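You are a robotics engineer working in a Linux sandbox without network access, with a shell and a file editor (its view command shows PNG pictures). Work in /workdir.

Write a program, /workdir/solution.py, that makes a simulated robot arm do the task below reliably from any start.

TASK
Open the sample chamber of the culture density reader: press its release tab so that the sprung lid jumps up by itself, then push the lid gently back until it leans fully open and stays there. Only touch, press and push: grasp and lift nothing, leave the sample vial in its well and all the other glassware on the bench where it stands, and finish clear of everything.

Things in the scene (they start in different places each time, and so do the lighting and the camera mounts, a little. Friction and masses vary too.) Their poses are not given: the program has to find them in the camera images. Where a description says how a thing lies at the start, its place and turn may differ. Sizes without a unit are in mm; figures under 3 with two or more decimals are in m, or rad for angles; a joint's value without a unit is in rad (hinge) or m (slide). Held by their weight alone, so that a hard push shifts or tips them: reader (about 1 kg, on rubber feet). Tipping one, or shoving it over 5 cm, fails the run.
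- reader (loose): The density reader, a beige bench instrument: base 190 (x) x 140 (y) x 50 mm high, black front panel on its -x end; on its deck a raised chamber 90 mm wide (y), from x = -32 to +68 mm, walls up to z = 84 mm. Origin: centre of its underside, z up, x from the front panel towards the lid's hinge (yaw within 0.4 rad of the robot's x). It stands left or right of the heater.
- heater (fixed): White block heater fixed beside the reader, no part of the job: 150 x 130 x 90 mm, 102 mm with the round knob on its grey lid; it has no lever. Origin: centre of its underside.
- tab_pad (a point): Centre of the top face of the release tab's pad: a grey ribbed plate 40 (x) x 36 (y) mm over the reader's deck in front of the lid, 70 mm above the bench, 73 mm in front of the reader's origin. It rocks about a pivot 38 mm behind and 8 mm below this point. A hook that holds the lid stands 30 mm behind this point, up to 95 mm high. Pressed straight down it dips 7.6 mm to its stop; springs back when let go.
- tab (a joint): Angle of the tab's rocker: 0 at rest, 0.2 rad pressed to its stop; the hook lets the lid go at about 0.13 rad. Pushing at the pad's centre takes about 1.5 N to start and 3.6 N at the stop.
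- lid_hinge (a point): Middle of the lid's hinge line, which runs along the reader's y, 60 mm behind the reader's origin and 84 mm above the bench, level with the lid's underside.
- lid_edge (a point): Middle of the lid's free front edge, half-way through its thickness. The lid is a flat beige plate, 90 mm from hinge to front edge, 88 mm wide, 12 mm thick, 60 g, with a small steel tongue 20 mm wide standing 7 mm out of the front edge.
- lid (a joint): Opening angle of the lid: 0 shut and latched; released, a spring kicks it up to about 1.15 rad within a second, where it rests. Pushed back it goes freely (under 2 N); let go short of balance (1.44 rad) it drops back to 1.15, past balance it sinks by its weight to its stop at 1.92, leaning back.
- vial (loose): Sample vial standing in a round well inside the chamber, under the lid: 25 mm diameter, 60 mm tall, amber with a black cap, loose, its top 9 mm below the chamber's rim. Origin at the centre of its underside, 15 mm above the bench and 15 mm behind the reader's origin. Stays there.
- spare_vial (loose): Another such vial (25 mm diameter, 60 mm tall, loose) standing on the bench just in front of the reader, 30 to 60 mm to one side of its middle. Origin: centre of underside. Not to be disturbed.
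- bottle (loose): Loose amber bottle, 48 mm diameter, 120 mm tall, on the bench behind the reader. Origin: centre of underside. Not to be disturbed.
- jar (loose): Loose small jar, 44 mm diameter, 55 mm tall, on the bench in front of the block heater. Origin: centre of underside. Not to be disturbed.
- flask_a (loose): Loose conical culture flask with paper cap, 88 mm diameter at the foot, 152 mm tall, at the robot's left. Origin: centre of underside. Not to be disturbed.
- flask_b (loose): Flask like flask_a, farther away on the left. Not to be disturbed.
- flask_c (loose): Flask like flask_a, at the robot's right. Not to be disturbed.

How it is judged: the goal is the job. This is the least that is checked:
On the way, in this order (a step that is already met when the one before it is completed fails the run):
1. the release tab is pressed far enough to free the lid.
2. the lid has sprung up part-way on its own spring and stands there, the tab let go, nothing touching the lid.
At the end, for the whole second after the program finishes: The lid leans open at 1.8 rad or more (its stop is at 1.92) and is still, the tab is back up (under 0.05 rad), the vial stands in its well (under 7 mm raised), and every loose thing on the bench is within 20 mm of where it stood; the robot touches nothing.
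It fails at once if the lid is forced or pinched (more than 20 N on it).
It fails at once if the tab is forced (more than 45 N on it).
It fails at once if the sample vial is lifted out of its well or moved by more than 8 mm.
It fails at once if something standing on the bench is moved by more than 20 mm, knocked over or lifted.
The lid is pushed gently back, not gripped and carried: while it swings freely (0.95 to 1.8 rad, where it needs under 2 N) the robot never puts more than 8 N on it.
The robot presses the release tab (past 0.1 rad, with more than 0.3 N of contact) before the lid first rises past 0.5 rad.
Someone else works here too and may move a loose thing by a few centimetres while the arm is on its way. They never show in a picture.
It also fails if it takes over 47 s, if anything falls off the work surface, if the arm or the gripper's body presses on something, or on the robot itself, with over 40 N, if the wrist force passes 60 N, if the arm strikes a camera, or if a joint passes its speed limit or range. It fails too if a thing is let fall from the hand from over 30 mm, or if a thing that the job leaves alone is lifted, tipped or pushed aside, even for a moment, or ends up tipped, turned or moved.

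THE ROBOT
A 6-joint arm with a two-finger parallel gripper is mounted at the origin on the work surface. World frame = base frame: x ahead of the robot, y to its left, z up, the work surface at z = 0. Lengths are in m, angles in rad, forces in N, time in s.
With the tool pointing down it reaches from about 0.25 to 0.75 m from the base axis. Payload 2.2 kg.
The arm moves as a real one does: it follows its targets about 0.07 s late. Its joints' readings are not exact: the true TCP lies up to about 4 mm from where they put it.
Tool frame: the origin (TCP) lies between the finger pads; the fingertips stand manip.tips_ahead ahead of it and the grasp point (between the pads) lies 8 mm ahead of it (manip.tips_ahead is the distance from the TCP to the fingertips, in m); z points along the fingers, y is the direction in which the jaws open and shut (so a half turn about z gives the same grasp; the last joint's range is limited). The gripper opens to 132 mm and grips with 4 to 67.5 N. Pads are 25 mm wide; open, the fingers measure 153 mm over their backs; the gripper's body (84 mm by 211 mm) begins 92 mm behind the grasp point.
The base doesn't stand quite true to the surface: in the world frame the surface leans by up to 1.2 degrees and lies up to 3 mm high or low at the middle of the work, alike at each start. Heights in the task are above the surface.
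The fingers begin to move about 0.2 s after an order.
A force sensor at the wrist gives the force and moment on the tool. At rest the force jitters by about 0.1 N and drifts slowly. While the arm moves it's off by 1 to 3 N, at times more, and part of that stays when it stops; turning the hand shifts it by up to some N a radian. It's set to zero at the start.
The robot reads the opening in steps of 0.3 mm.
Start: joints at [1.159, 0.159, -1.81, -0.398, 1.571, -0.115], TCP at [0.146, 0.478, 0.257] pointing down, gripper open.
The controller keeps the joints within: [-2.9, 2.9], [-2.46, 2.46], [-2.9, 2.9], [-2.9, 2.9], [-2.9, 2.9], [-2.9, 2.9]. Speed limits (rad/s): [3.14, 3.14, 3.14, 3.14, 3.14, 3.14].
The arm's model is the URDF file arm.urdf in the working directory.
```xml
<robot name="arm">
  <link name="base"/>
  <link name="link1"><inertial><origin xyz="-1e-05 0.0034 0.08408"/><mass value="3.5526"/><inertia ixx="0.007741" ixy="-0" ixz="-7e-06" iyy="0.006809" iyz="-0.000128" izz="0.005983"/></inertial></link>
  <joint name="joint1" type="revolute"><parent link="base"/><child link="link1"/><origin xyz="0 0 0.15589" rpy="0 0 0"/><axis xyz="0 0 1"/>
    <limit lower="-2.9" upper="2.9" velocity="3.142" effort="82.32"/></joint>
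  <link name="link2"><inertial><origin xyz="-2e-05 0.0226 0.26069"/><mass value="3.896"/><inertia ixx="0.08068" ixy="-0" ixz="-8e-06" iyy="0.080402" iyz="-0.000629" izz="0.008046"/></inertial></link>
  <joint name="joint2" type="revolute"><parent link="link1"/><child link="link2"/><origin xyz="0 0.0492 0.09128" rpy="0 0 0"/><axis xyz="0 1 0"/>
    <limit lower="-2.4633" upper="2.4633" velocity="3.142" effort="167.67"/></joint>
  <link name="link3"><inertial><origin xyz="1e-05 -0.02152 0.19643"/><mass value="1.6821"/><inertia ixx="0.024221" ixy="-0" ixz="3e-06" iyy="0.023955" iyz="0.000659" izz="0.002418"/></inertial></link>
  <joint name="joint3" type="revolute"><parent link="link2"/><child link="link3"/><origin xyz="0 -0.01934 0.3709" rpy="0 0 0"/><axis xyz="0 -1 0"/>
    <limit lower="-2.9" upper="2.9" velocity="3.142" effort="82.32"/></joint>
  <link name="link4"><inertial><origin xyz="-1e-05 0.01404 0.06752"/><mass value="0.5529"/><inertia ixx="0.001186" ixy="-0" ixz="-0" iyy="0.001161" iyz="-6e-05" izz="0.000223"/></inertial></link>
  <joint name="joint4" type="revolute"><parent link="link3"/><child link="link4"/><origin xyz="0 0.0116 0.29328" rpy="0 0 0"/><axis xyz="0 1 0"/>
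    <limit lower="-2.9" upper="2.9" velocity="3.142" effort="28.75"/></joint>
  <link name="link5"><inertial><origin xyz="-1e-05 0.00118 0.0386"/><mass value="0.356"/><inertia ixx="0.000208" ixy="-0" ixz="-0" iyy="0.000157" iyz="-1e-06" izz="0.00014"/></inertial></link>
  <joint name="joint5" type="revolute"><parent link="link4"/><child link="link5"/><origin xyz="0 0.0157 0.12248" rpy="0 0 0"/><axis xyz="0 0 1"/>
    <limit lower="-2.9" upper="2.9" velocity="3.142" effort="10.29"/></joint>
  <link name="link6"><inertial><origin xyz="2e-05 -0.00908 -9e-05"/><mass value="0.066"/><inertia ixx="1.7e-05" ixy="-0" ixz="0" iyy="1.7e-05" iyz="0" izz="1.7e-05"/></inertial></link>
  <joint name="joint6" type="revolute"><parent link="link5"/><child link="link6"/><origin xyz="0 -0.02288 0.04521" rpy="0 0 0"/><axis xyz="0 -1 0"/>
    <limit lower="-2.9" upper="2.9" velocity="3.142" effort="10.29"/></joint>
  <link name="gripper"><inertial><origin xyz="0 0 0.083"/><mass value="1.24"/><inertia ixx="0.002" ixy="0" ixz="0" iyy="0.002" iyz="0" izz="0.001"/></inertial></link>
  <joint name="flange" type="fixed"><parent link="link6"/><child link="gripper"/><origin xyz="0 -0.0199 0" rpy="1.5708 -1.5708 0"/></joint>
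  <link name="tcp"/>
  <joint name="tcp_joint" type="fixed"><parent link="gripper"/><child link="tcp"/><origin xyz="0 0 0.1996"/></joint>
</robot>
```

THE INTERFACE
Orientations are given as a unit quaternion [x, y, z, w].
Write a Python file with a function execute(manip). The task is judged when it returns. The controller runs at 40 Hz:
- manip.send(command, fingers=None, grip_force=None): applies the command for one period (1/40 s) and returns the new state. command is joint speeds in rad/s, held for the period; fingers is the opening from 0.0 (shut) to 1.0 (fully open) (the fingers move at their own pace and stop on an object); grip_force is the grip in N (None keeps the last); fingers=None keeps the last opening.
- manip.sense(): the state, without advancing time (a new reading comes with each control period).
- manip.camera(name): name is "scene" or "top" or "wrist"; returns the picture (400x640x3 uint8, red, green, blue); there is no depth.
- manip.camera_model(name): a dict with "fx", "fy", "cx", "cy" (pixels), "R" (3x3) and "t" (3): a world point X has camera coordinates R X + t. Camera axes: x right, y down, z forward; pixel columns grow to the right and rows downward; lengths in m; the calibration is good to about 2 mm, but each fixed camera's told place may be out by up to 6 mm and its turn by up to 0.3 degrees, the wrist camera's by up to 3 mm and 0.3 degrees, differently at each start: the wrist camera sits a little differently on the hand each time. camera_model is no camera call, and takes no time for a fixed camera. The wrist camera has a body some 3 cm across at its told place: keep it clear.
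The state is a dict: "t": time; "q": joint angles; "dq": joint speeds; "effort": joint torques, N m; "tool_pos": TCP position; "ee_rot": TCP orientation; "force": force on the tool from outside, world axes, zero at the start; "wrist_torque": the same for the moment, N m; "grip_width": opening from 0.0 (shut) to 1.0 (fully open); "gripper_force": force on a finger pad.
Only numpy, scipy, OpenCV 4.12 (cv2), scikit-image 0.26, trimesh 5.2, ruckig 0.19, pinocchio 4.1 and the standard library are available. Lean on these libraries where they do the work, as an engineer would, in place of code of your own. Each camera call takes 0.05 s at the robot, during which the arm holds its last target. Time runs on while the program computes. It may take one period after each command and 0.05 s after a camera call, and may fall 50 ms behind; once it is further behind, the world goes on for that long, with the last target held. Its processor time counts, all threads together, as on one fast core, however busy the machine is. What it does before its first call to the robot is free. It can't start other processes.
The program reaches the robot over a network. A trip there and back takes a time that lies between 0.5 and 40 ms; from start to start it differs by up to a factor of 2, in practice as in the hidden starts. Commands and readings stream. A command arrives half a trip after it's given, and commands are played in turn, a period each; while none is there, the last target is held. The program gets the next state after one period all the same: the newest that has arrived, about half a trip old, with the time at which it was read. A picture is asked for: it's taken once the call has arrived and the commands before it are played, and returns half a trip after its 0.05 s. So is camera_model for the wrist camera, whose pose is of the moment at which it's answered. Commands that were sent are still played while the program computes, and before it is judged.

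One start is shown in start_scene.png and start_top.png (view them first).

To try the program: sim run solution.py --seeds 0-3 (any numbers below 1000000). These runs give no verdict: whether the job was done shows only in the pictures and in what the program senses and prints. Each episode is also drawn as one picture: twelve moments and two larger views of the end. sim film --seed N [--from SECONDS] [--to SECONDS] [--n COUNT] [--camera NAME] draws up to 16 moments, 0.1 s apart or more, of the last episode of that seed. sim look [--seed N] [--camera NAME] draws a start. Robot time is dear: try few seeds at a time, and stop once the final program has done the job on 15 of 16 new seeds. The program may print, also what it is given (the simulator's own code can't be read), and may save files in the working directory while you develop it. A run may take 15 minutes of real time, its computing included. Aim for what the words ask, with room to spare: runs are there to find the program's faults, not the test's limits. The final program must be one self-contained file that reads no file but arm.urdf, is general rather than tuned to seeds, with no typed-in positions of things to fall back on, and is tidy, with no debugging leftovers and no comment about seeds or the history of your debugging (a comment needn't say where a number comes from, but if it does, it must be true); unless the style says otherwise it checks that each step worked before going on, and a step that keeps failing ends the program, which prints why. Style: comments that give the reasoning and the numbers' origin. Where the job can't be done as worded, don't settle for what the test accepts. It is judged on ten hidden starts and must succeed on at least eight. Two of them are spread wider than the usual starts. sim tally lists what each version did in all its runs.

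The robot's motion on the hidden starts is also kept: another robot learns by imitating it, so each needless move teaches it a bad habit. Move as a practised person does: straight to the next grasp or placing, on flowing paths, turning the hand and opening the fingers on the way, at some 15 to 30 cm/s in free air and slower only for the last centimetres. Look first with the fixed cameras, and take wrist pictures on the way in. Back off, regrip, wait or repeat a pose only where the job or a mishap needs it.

View /workdir/start_scene.png

View /workdir/start_top.png

```bash
cd /workdir; ls -la; sim --help; sim run --help; sim look --help; sim film --help; nproc
```

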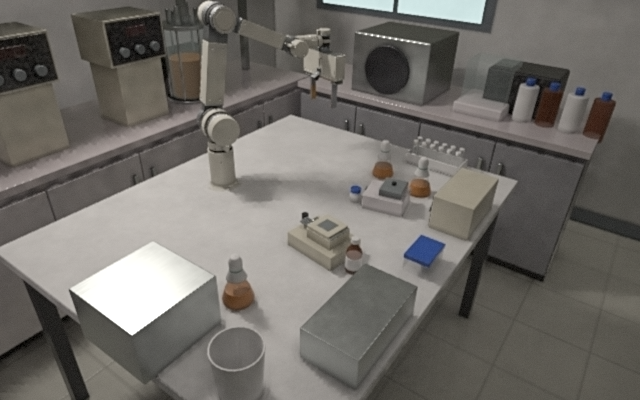

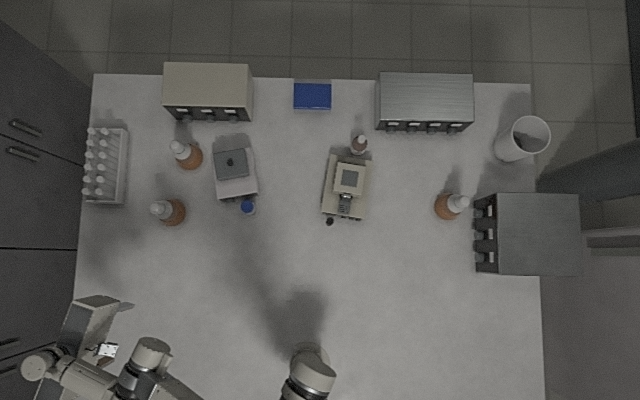

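```text
total 676
drwxr-xr-x  3 agent agent   4096 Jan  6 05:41 .
drwxr-xr-x 23 root  root    4096 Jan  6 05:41 ..
-rw-r--r--  1 agent agent   3021 Jan  1  1970 arm.urdf
drwxr-xr-x  2 agent agent   4096 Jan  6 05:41 pics
-rw-r--r--  1 agent agent 330160 Jan  1  1970 start_scene.png
-rw-r--r--  1 agent agent 341183 Jan  1  1970 start_top.png
usage: sim [-h] {run,look,film,tally} ...

positional arguments:
  {run,look,film,tally}

options:
  -h, --help            show this help message and exit
usage: sim run [-h] [--seeds SEEDS] [--film] program

positional arguments:
  program

options:
  -h, --help     show this help message and exit
  --seeds SEEDS
  --film
usage: sim look [-h] [--seed SEED] [--camera CAMERA]

options:
  -h, --help       show this help message and exit
  --seed SEED
  --camera CAMERA
usage: sim film [-h] [--seed SEED] [--from START] [--to STOP] [--n N]
                [--camera CAMERA]

options:
  -h, --help       show this help message and exit
  --seed SEED
  --from START
  --to STOP
  --n N
  --camera CAMERA
4
```

```bash
cd /workdir; for s in 0 1 2; do for c in top scene wrist; do sim look --seed $s --camera $c; done; done; ls -la pics; sim tally; python -c "import cv2;print(cv2.__version__)"; pip list 2>/dev/null
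```

```text
picture: /workdir/pics/look_1.png
picture: /workdir/pics/look_2.png
picture: /workdir/pics/look_3.png
picture: /workdir/pics/look_4.png
picture: /workdir/pics/look_5.png
picture: /workdir/pics/look_6.png
picture: /workdir/pics/look_7.png
picture: /workdir/pics/look_8.png
picture: /workdir/pics/look_9.png
total 2820
drwxr-xr-x 2 agent agent   4096 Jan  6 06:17 .
drwxr-xr-x 3 agent agent   4096 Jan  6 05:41 ..
-rw-r--r-- 1 agent agent 340551 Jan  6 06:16 look_1.png
-rw-r--r-- 1 agent agent 329227 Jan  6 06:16 look_2.png
-rw-r--r-- 1 agent agent 274274 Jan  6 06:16 look_3.png
-rw-r--r-- 1 agent agent 344373 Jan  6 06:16 look_4.png
-rw-r--r-- 1 agent agent 334365 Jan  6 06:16 look_5.png
-rw-r--r-- 1 agent agent 276984 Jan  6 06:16 look_6.png
-rw-r--r-- 1 agent agent 349638 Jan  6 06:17 look_7.png
-rw-r--r-- 1 agent agent 336835 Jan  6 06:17 look_8.png
-rw-r--r-- 1 agent agent 272213 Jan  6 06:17 look_9.png
no runs yet
4.12.0
```

```bash
cd /workdir; python -c "
import cv2,numpy as np
I=[cv2.imread(f'pics/look_{i}.png') for i in range(1,10)]
print(I[0].shape)
cv2.imwrite('m.png',np.vstack([np.hstack(I[i*3:i*3+3]) for i in range(3)]))"
```

View /workdir/m.png

```text
(400, 640, 3)
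```

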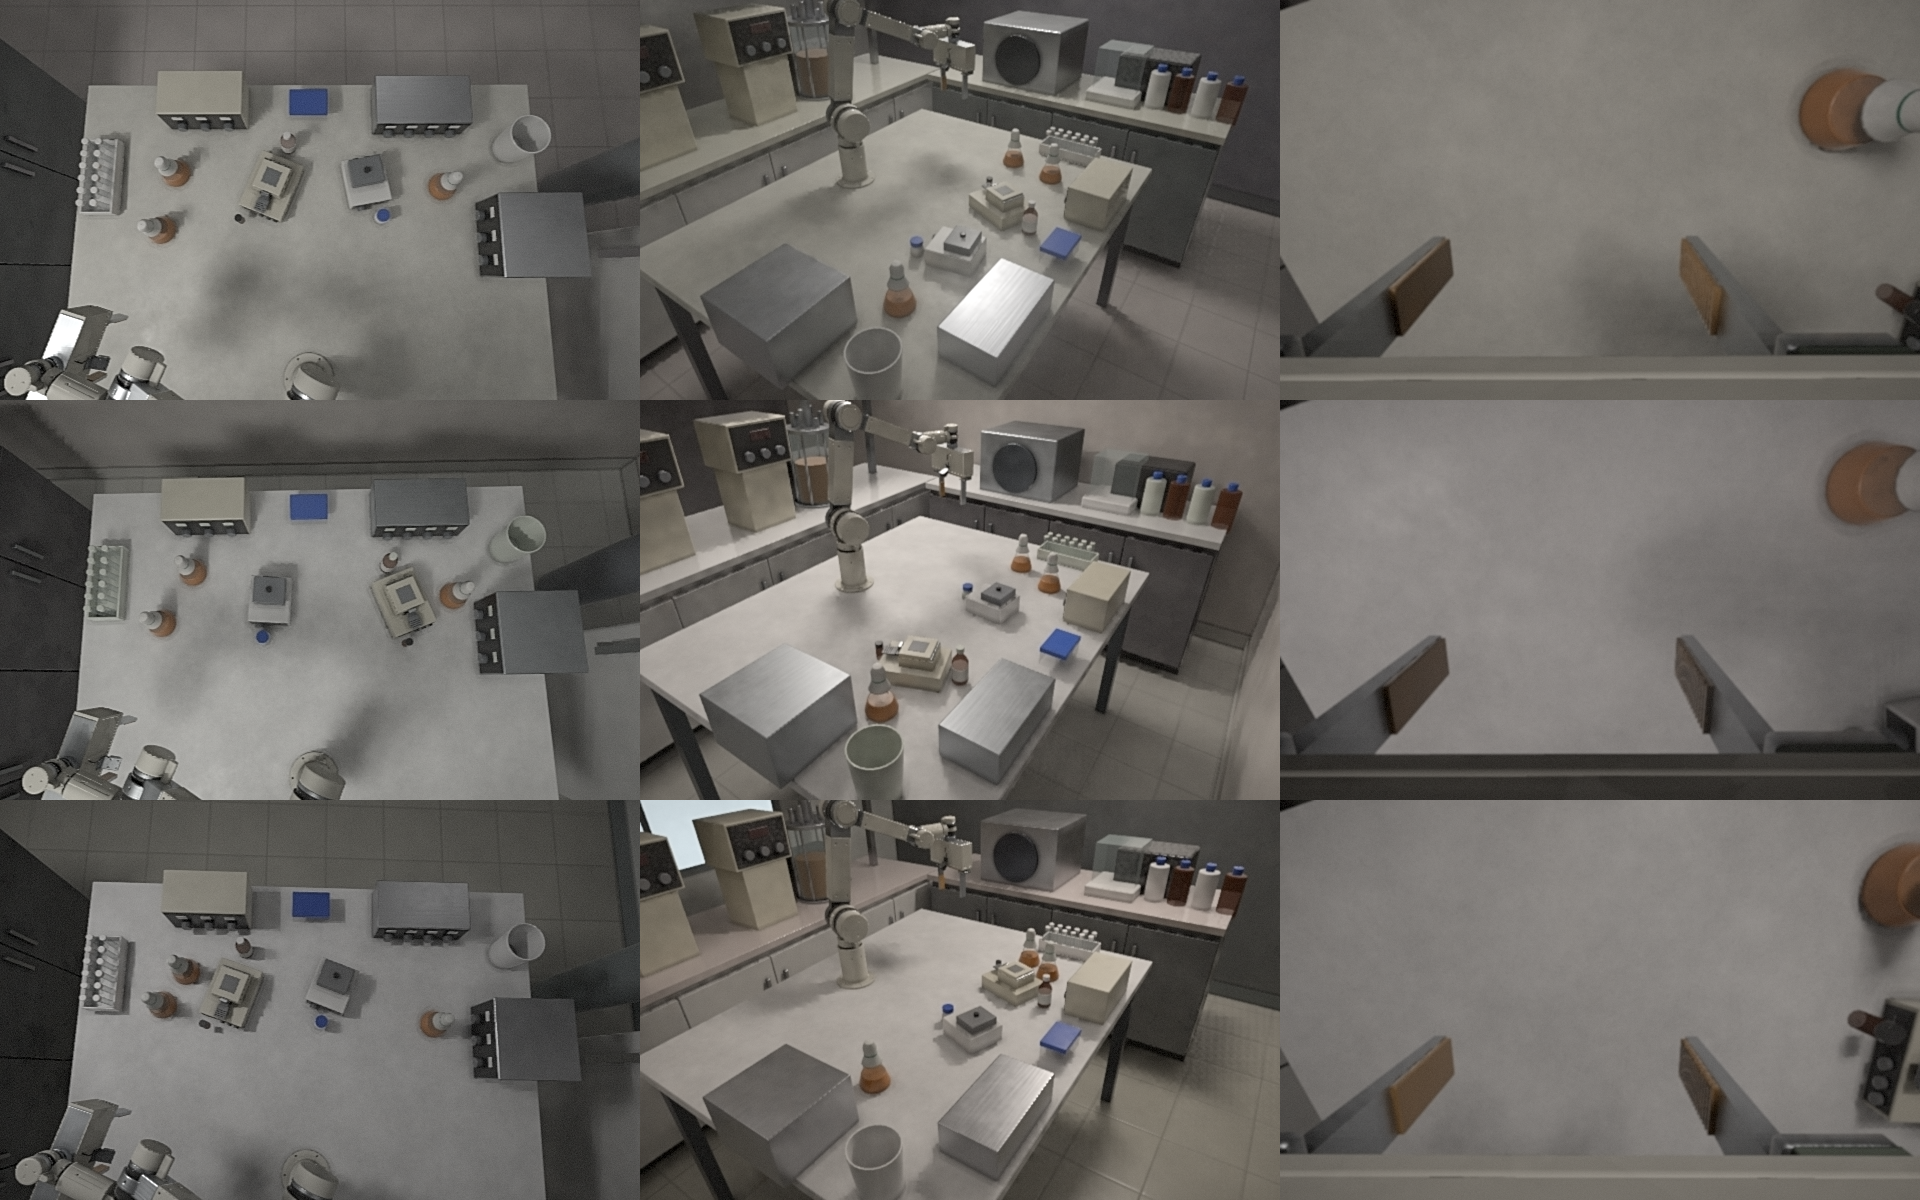

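```bash
cd /workdir; mkdir -p dev; cat > dev/p0.py <<'E'
import numpy as np, pickle, time
def execute(m):
    s=m.sense(); print(s, m.tips_ahead, [a for a in dir(m) if a[0]!='_'])
    d={'s':s}
    for c in ('top','scene','wrist'):
        d[c]=(m.camera(c),m.camera_model(c)); print(c,d[c][1], m.sense()['t'])
    pickle.dump(d,open('dev/p0_%d.pkl'%(int(d['top'][0].sum())%100000),'wb'))
E
time sim run dev/p0.py --seeds 0; ls dev pics
```

```text
seed 0: ran (1.48 s)
  peaks (forces smoothed over 0.04 s; joint_speed as a share of its limit): {'wrist_N': 0.02, 'joint_speed': 0.0}
  printed:
    {'t': 0.0, 'q': array([ 1.15940023,  0.15945254, -1.81062643, -0.39712621,  1.57080568,
           -0.11462814]), 'dq': array([ 0.00080205, -0.0004093 , -0.0012094 , -0.00062836, -0.0010593 ,
           -0.0002277 ]), 'effort': array([-1.30819455e-01, -1.55763512e+01,  1.17817158e+01, -3.00447100e+00,
           -1.38932829e-02,  6.81299126e-03]), 'tool_pos': array([0.14605952, 0.47771988, 0.25660904]), 'ee_rot': array([ 8.03874829e-01,  5.94797526e-01, -9.36752063e-04,  5.33923431e-04]), 'force': array([0., 0., 0.]), 'wrist_torque': array([-3.24566077e-05, -4.56674840e-04,  2.76247360e-04]), 'gripper_force': 0.0, 'grip_width': 0.999546690843155} 0.019 ['PlanningError', 'camera', 'camera_model', 'send', 'sense', 'tips_ahead']
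    top {'fx': 377.6917533230822, 'fy': 377.6917533230822, 'cx': 314.1057554011367, 'cy': 211.582800021795, 'R': array([[-0.00732601, -0.99996479, -0.00409305],
           [-0.9895246 ,  0.00783956, -0.14415133],
           [ 0.14417834,  0.00299412, -0.98954719]]), 't': array([-0.01403218,  0.50860614,  1.14716085])} 0.0583
    scene {'fx': 461.5491151188019, 'fy': 461.5491151188019, 'cx': 318.2032983676684, 'cy': 202.11580638748765, 'R': array([[ 0.83235883,  0.5542331 , -0.00210741],
           [ 0.2897258 , -0.43835142, -0.85082724],
           [-0.47248041,  0.707583  , -0.5254413 ]]), 't': array([-0.4073145 , -0.07807221,  1.82879263])} 0.1167
    wrist {'fx': 364.57276953682583, 'fy': 364.57276953682583, 'cx': 313.9752832632325, 'cy': 204.02993396318797, 'R': array([[ 9.56684262e-01, -2.91127354e-01, -2.94057052e-04],
           [-2.80910874e-01, -9.23375804e-01,  2.61660478e-01],
           [-7.64480478e-02, -2.50243857e-01, -9.65159939e-01]]), 't': array([-0.01713033,  0.44757039,  0.57246163])} 0.1833
1 run
dev:
p0.py
p0_46260.pkl

pics:
look_1.png
look_2.png
look_3.png
look_4.png
look_5.png
look_6.png
look_7.png
look_8.png
look_9.png

real	0m2.552s
user	0m0.033s
sys	0m0.021s
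```

```bash
cd /workdir; cat > dev/a.py <<'E'
import numpy as np,pickle,cv2,pinocchio as pin
from scipy.spatial.transform import Rotation as Ro
np.set_printoptions(precision=4,suppress=True)
d=pickle.load(open('dev/p0_46260.pkl','rb'));s=d['s']
R=Ro.from_quat(s['ee_rot']).as_matrix();print(R)
for c in('top','scene','wrist'):
    m=d[c][1];C=-m['R'].T@m['t'];print(c,C)
print(R.T@(C-s['tool_pos']),R.T@m['R'].T)
M=pin.buildModelFromUrdf('arm.urdf');D=M.createData();pin.framesForwardKinematics(M,D,s['q']);print(D.oMf[M.getFrameId('tcp')])
cv2.imwrite('m.png',np.hstack([cv2.resize(d['top'][0][125:235,220:330,::-1],None,fx=7,fy=7,interpolation=cv2.INTER_CUBIC),cv2.resize(d['scene'][0][150:260,305:415,::-1],None,fx=7,fy=7,interpolation=cv2.INTER_CUBIC)]))
E
python dev/a.py
```

View /workdir/m.png

```text
[[ 0.2924  0.9563 -0.0009]
 [ 0.9563 -0.2924 -0.002 ]
 [-0.0021 -0.0003 -1.    ]]
top [ 0.3378 -0.0215  1.2084]
scene [ 1.2257 -1.1025  0.8936]
wrist [0.1859 0.5515 0.4354]
[ 0.0819  0.0164 -0.179 ] [[ 0.0014 -0.9657 -0.2596]
 [ 1.      0.0013  0.0003]
 [ 0.     -0.2596  0.9657]]
  R =
    0.292434     0.956285 -0.000874423
    0.956283    -0.292435   -0.0019717
 -0.00214122 -0.000259606    -0.999998
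  p = 0.146059  0.47772 0.256609
```

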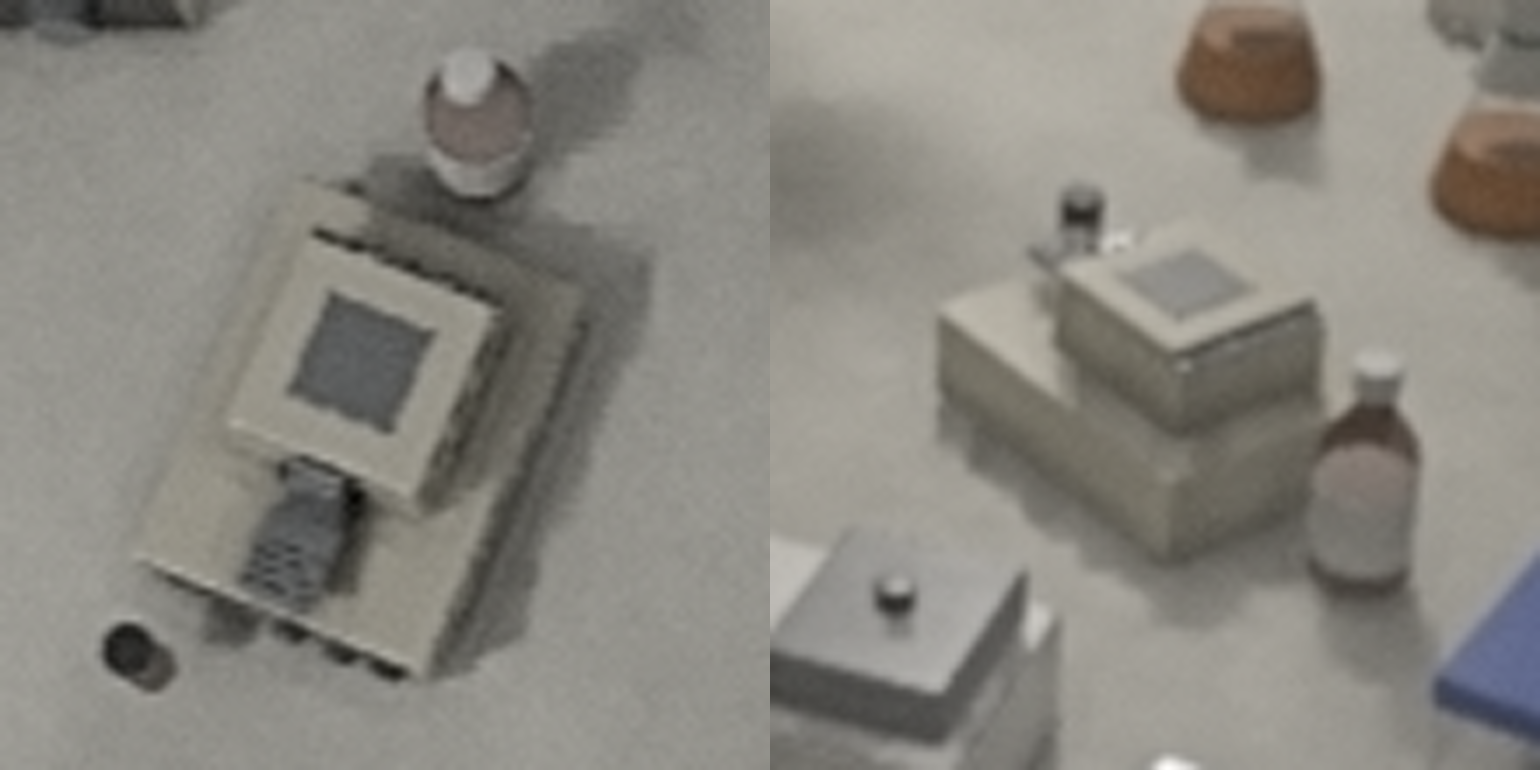

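```bash
cd /workdir; for s in $(seq 3 15); do sim look --seed $s --camera top >/dev/null; done; ls pics | wc -l
cat > dev/coarse.py <<'E'
import numpy as np,cv2
def project(cam,X):
    P=X@cam['R'].T+cam['t']
    return P[...,:2]/P[...,2:]*[cam['fx'],cam['fy']]+[cam['cx'],cam['cy']]
def ortho(img,cam,x0,y0,nx,ny,cell,z):
    K=np.array([[cam['fx'],0,cam['cx']],[0,cam['fy'],cam['cy']],[0,0,1]])
    R=cam['R'];H=K@np.column_stack([R[:,0]*cell,R[:,1]*cell,R@[x0,y0,z]+cam['t']])
    return cv2.warpPerspective(img,H,(nx,ny),flags=cv2.INTER_LINEAR|cv2.WARP_INVERSE_MAP)
def yellow(img):
    f=cv2.GaussianBlur(img.astype(np.float32),(0,0),0.7)
    return (np.minimum(f[...,0],f[...,1])*0+f[...,1]-f[...,2])/(f[...,1]+20)
def coarse(img,cam):
    cell=.003;x0,y0=.13,-.6
    Y=ortho(yellow(img),cam,x0,y0,260,400,cell,.07)
    Y=np.clip(Y-np.median(Y),-.02,.12)
    g=np.arange(-45,46)*cell;X,Yy=np.meshgrid(g,g);out=[]
    for yaw in np.arange(-.6,.61,.06):
        c,s=np.cos(yaw),np.sin(yaw);u=c*X+s*Yy;v=-s*X+c*Yy
        T=((abs(u)<.095)&(abs(v)<.07)).astype(np.float32)
        T[(abs(u-.015)<.025)&(abs(v)<.025)]=-.5
        T[(abs(u+.064)<.031)&(abs(v)<.018)]=-.5
        r=cv2.matchTemplate(Y,cv2.GaussianBlur(T,(0,0),1),cv2.TM_CCOEFF_NORMED)
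        out.append(r)
    out=np.array(out);k,j,i=np.unravel_index(out.argmax(),out.shape);b=out.max()
    m=out.max(0);m[max(j-30,0):j+30,max(i-30,0):i+30]=0
    return np.array([x0+(i+45)*cell,y0+(j+45)*cell,-.6+.06*k]),b,m.max(),Y
if __name__=='__main__':
    import pickle,time
    cam=pickle.load(open('dev/p0_46260.pkl','rb'))['top'][1];V=[]
    for i in [1,4,7]+list(range(10,23)):
        im=cv2.imread(f'pics/look_{i}.png');t=time.process_time();p,b,b2,Y=coarse(im[...,::-1],cam);print(i,p.round(3),b,b2,time.process_time()-t)
        c,s=np.cos(p[2]),np.sin(p[2]);P=np.array([[p[0]+c*u-s*v,p[1]+s*u+c*v,.05] for u,v in[(.095,.07),(-.095,.07),(-.095,-.07),(.095,-.07)]])
        cv2.polylines(im,[project(cam,P).round().astype(np.int32)],True,(0,0,255));V.append(im[40:300,80:560])
    cv2.imwrite('m.png',np.vstack([np.hstack(V[i*4:i*4+4]) for i in range(4)]))
E
python dev/coarse.py
```

View /workdir/m.png

```text
22
1 [ 0.595  0.117 -0.36 ] 0.86970764 0.39594668 0.06214421000000003
4 [ 0.535 -0.291  0.42 ] 0.6564136 0.37916628 0.04149719000000002
7 [ 0.571  0.237 -0.42 ] 0.61272085 0.48730445 0.03994209000000004
10 [ 0.604 -0.168  0.06 ] 0.89199805 0.45626828 0.039969799999999944
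11 [ 0.583  0.093 -0.36 ] 0.9017122 0.4165691 0.040354719999999955
12 [ 0.49  -0.273 -0.12 ] 0.5985686 0.48377526 0.03983367999999998
13 [ 0.499  0.225 -0.12 ] 0.7009445 0.38109097 0.03926194999999999
14 [ 0.628 -0.141 -0.24 ] 0.87725925 0.48095003 0.03831664999999995
15 [0.469 0.213 0.24 ] 0.8721268 0.4161405 0.038999029999999935
16 [ 0.493 -0.207  0.24 ] 0.8469574 0.44431934 0.03848319
17 [ 0.586  0.066 -0.3  ] 0.90325886 0.4071781 0.039473639999999977
18 [ 0.505  0.357 -0.6  ] 0.43899375 0.3529224 0.03741795000000003
19 [ 0.526 -0.252 -0.3  ] 0.8427715 0.47568908 0.03831209999999996
20 [ 0.493 -0.24  -0.18 ] 0.84798235 0.466921 0.03801036000000013
21 [ 0.508 -0.249  0.3  ] 0.8208592 0.4577281 0.038926798999999956
22 [ 0.52   0.081 -0.42 ] 0.9166991 0.46863508 0.038981370000000126
```

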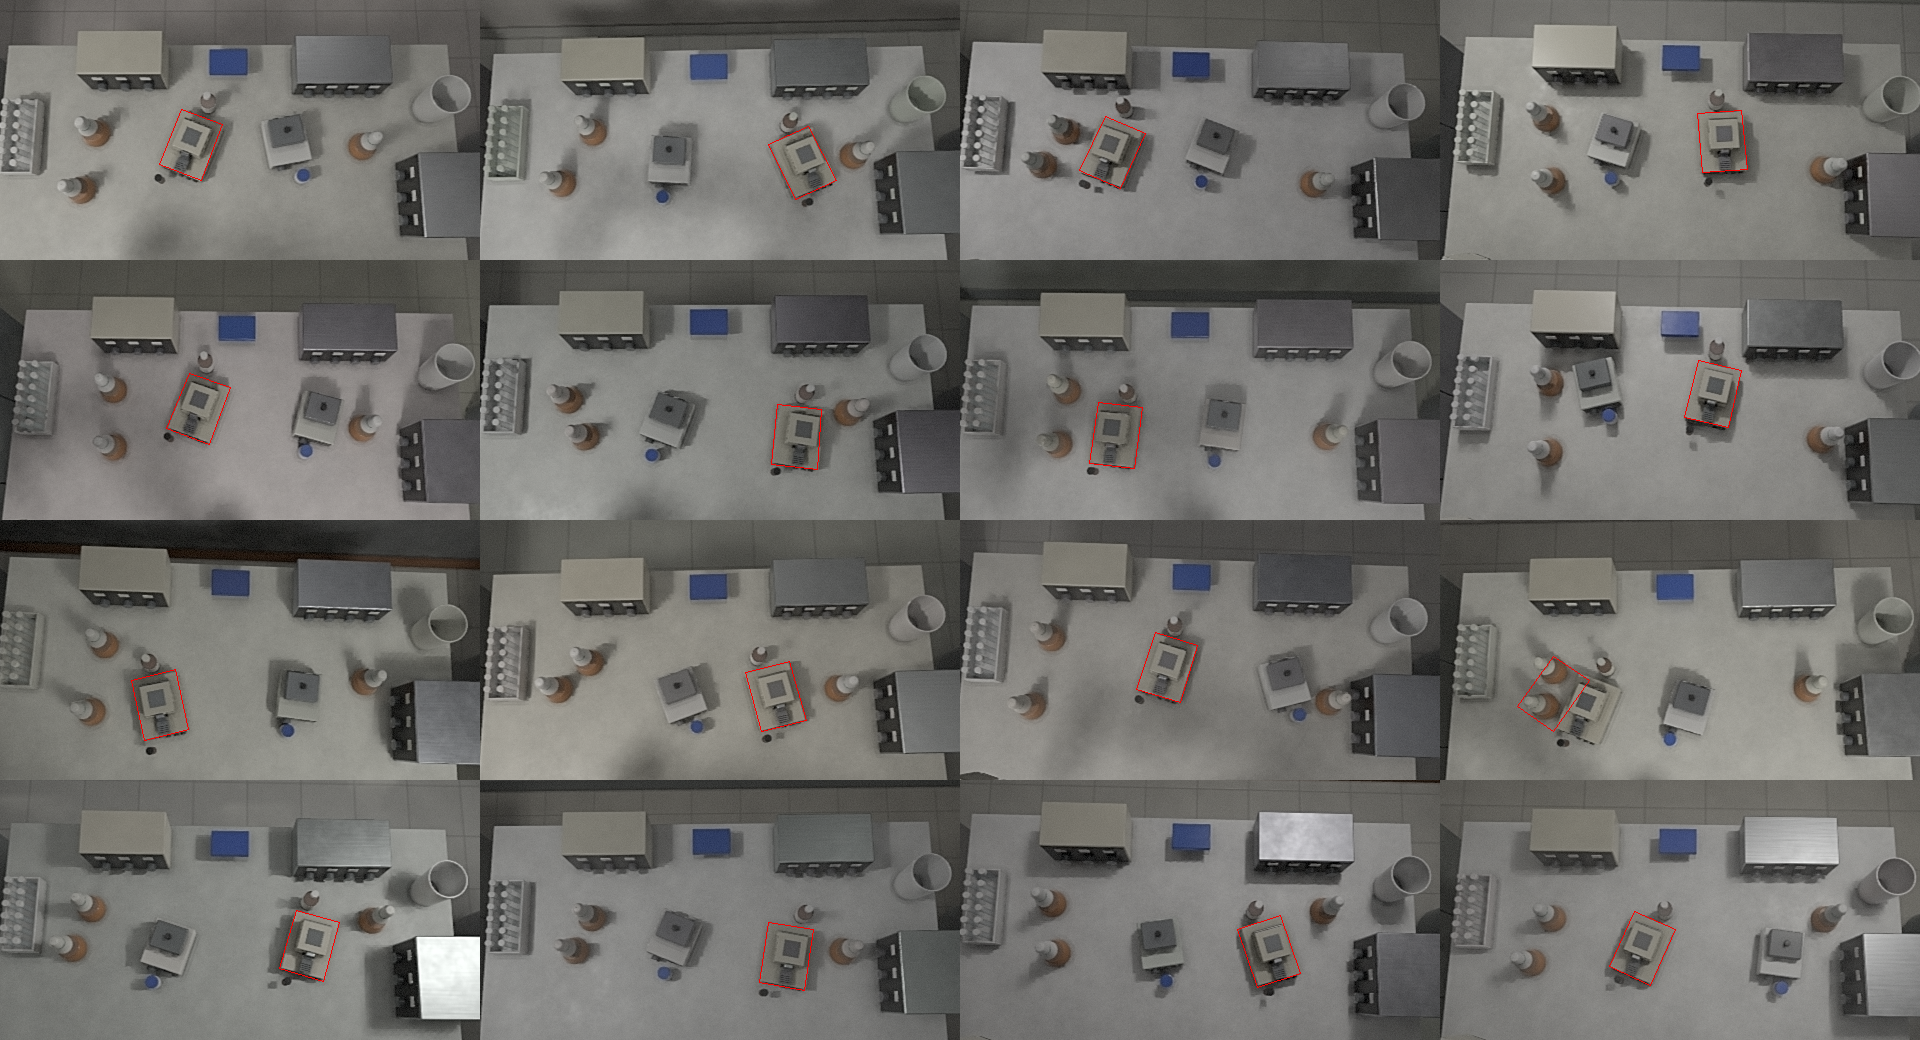

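```bash
cd /workdir; python - <<'E'
s=open('dev/coarse.py').read()
s=s.replace("""    Y=ortho(yellow(img),cam,x0,y0,260,400,cell,.07)
    Y=np.clip(Y-np.median(Y),-.02,.12)
""","""    f=ortho(cv2.GaussianBlur(img.astype(np.float32),(0,0),0.7),cam,x0,y0,260,400,cell,.07)
    Y=(f[...,1]-f[...,2])/(f[...,1]+20);Rd=(f[...,0]-f[...,1])/(f[...,1]+20)
    Y=np.clip(Y-np.median(Y),-.02,.12);Y[cv2.dilate(Rd-np.median(Rd),np.ones((5,5)))>.12]=0
""")
open('dev/coarse.py','w').write(s)
open('dev/p1.py','w').write(s.split("if __name__")[0]+'''
import pinocchio as pin,pickle
from scipy.spatial.transform import Rotation as Ro
M=pin.buildModelFromUrdf('arm.urdf');D=M.createData();F=M.getFrameId('tcp')
def ik(q,p):
    c,s=np.cos(p[3]),np.sin(p[3]);R=np.array([[c,s,0],[s,-c,0],[0,0,-1]])
    for _ in range(4):
        J=pin.computeFrameJacobian(M,D,q,F,pin.LOCAL_WORLD_ALIGNED);pin.framesForwardKinematics(M,D,q);T=D.oMf[F]
        q=q+np.linalg.solve(J,np.r_[p[:3]+[0,0,.019]-T.translation,pin.log3(R@T.rotation.T)])
    return q
def execute(m):
    s=m.sense();q=s['q'].copy();R=Ro.from_quat(s['ee_rot']).as_matrix()
    p=np.r_[s['tool_pos']-[0,0,.019],np.arctan2(R[1,0],R[0,0])];L=[]
    def snap():
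        d={'s':m.sense()}
        for c in ('top','scene','wrist'): d[c]=(m.camera(c),m.camera_model(c))
        L.append(d)
    snap();r=coarse(*L[0]['top'])[0];print(r)
    c,sn=np.cos(r[2]),np.sin(r[2])
    for u,z,n in[(-.078,.22,110),(-.078,.16,25),(-.078,.12,25)]:
        g=np.array([r[0]+c*u,r[1]+sn*u,z,r[2]])
        for i in range(1,n+1):
            t=i/n;qn=ik(q,p+(g-p)*t**3*(10-15*t+6*t*t));s=m.send((qn-q)*40,fingers=0.);q=qn
            if i%8==0:print(round(s['t'],3),s['force'].round(2),round(s['grip_width'],3))
        p=g
        for i in range(10):
            s=m.send(np.zeros(6));print('  ',round(s['t'],3),((s['tool_pos']-[0,0,.019]-p[:3])*1e3).round(1),s['force'].round(2))
        snap()
    pickle.dump((r,L),open('dev/p1.pkl','wb'))
''')
E
python dev/coarse.py; sim run dev/p1.py --seeds 11; python -c "
import cv2,numpy as np,pickle
r,L=pickle.load(open('dev/p1.pkl','rb'))
z=lambda a:cv2.resize(a[...,::-1],(960,600),interpolation=cv2.INTER_CUBIC)
cv2.imwrite('m.png',np.vstack([np.hstack([z(L[1]['wrist'][0]),z(L[2]['wrist'][0])]),np.hstack([z(L[3]['wrist'][0]),z(L[3]['scene'][0][40:220,220:508])])]))"
```

View /workdir/m.png

```text
1 [ 0.595  0.117 -0.36 ] 0.87062603 0.35964155 0.05220621999999997
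4 [ 0.535 -0.294  0.42 ] 0.8723371 0.36627677 0.039536970000000005
7 [ 0.571  0.24  -0.36 ] 0.84576476 0.4239818 0.036255590000000004
10 [ 0.604 -0.168  0.06 ] 0.89339006 0.4551675 0.038388130000000076
11 [ 0.583  0.093 -0.36 ] 0.9017985 0.4207812 0.038563400000000025
12 [ 0.49  -0.279 -0.18 ] 0.89207315 0.41166896 0.03785311999999996
13 [ 0.499  0.228 -0.12 ] 0.87808484 0.43166542 0.04176418999999998
14 [ 0.628 -0.141 -0.24 ] 0.87826496 0.4803287 0.03836282000000002
15 [0.469 0.213 0.24 ] 0.8731684 0.40475425 0.03588678000000001
16 [ 0.493 -0.207  0.24 ] 0.84680194 0.37179932 0.03721522999999993
17 [ 0.586  0.066 -0.3  ] 0.90372145 0.40679243 0.0341858599999999
18 [ 0.46   0.249 -0.36 ] 0.85156816 0.37560558 0.03537152999999993
19 [ 0.526 -0.252 -0.3  ] 0.84345835 0.40641862 0.03549225
20 [ 0.493 -0.243 -0.18 ] 0.9206931 0.43587375 0.03611222000000003
21 [ 0.508 -0.252  0.3  ] 0.88058436 0.4219834 0.035968239999999874
22 [ 0.52   0.081 -0.42 ] 0.91664606 0.39484093 0.03695456900000016
seed 11: ran (6.81 s, 0.05 s of it while the program computed)
  peaks (forces smoothed over 0.04 s; joint_speed as a share of its limit): {'wrist_N': 1.76, 'joint_speed': 0.22}
  printed:
    [ 0.454  0.279 -0.36 ]
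    0.425 [ 0.05 -0.05 -0.06] 1.0
    0.625 [ 0.07  0.34 -0.21] 0.681
    0.825 [ 0.34 -0.85 -0.01] 0.255
    1.025 [-0.29 -0.2   0.23] 0.006
    1.225 [-0.66  0.41 -0.22] 0.004
    1.425 [-0.24 -1.53 -0.68] 0.004
    1.625 [-0.35 -0.2   0.39] 0.004
    1.825 [-0.71 -0.54  0.93] 0.004
    2.025 [ 0.05 -0.19  0.05] 0.004
    2.225 [-1.1  -0.38 -0.92] 0.004
    2.425 [ 0.16 -0.58  1.25] 0.004
    2.625 [-0.68 -0.52  0.56] 0.004
    2.825 [ 0.52 -0.19  0.22] 0.004
       3.0 [0.2 0.  0.8] [-0.04  0.33  0.47]
       3.025 [0.2 0.1 0.8] [-0.1   0.09  0.43]
       3.05 [0.2 0.1 0.8] [-0.2   0.35  0.47]
       3.075 [0.2 0.1 0.8] [-0.05  0.17  0.18]
       3.1 [0.3 0.1 0.8] [-0.09  0.23  0.17]
       3.125 [0.3 0.1 0.8] [-0.09  0.25  0.17]
       3.15 [0.3 0.1 0.8] [-0.11  0.3   0.21]
       3.175 [0.3 0.1 0.8] [-0.33  0.32  0.21]
       3.2 [0.3 0.2 0.8] [-0.16  0.27  0.25]
       3.225 [0.4 0.2 0.9] [-0.16  0.14  0.2 ]
    3.608 [ 0.07 -0.36  2.34] 0.004
    3.808 [-0.07  0.17 -0.85] 0.004
    4.008 [ 0.27  0.33 -1.31] 0.004
       4.058 [2.  1.2 1.9] [-0.34  0.03 -0.78]
       4.083 [1.9 1.1 1.7] [-0.51 -0.09 -0.43]
       4.108 [1.9 1.1 1.7] [-0.58 -0.13  0.68]
       4.133 [1.9 1.2 1.7] [-0.46 -0.2   0.16]
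       4.158 [1.9 1.2 1.7] [-0.27  0.04  0.33]
       4.183 [1.9 1.1 1.6] [-0.47  0.05  0.27]
       4.208 [1.8 1.1 1.6] [-0.45 -0.17  0.39]
       4.233 [1.7 1.  1.4] [-0.19  0.37  0.38]
       4.258 [1.6 0.9 1.3] [-0.37  0.35  0.17]
       4.283 [1.5 0.9 1.1] [-0.35  0.13 -0.07]
    4.658 [-0.28  0.07  1.53] 0.004
    4.858 [-0.19  0.23  0.61] 0.004
    5.058 [-0.68 -0.3  -0.14] 0.004
       5.108 [0.2 0.1 0.9] [-0.83  0.05 -0.06]
       5.133 [0.3 0.1 0.7] [-0.57  0.27 -0.06]
       5.158 [0.4 0.2 0.8] [-0.29  0.08  0.14]
       5.183 [0.4 0.2 0.8] [-0.24  0.29  0.43]
       5.208 [0.4 0.2 0.8] [-0.55  0.    0.27]
       5.233 [0.4 0.2 0.8] [-0.25  0.    0.35]
       5.258 [0.4 0.2 0.8] [-0.36 -0.1   0.29]
       5.283 [0.4 0.2 0.8] [-0.28  0.05  0.34]
       5.308 [0.4 0.2 0.8] [-0.34 -0.24  0.31]
       5.333 [0.4 0.2 0.8] [-0.37 -0.08  0.09]
seed 11 drawn, picture: /workdir/pics/film_2_11.png
1 run
```

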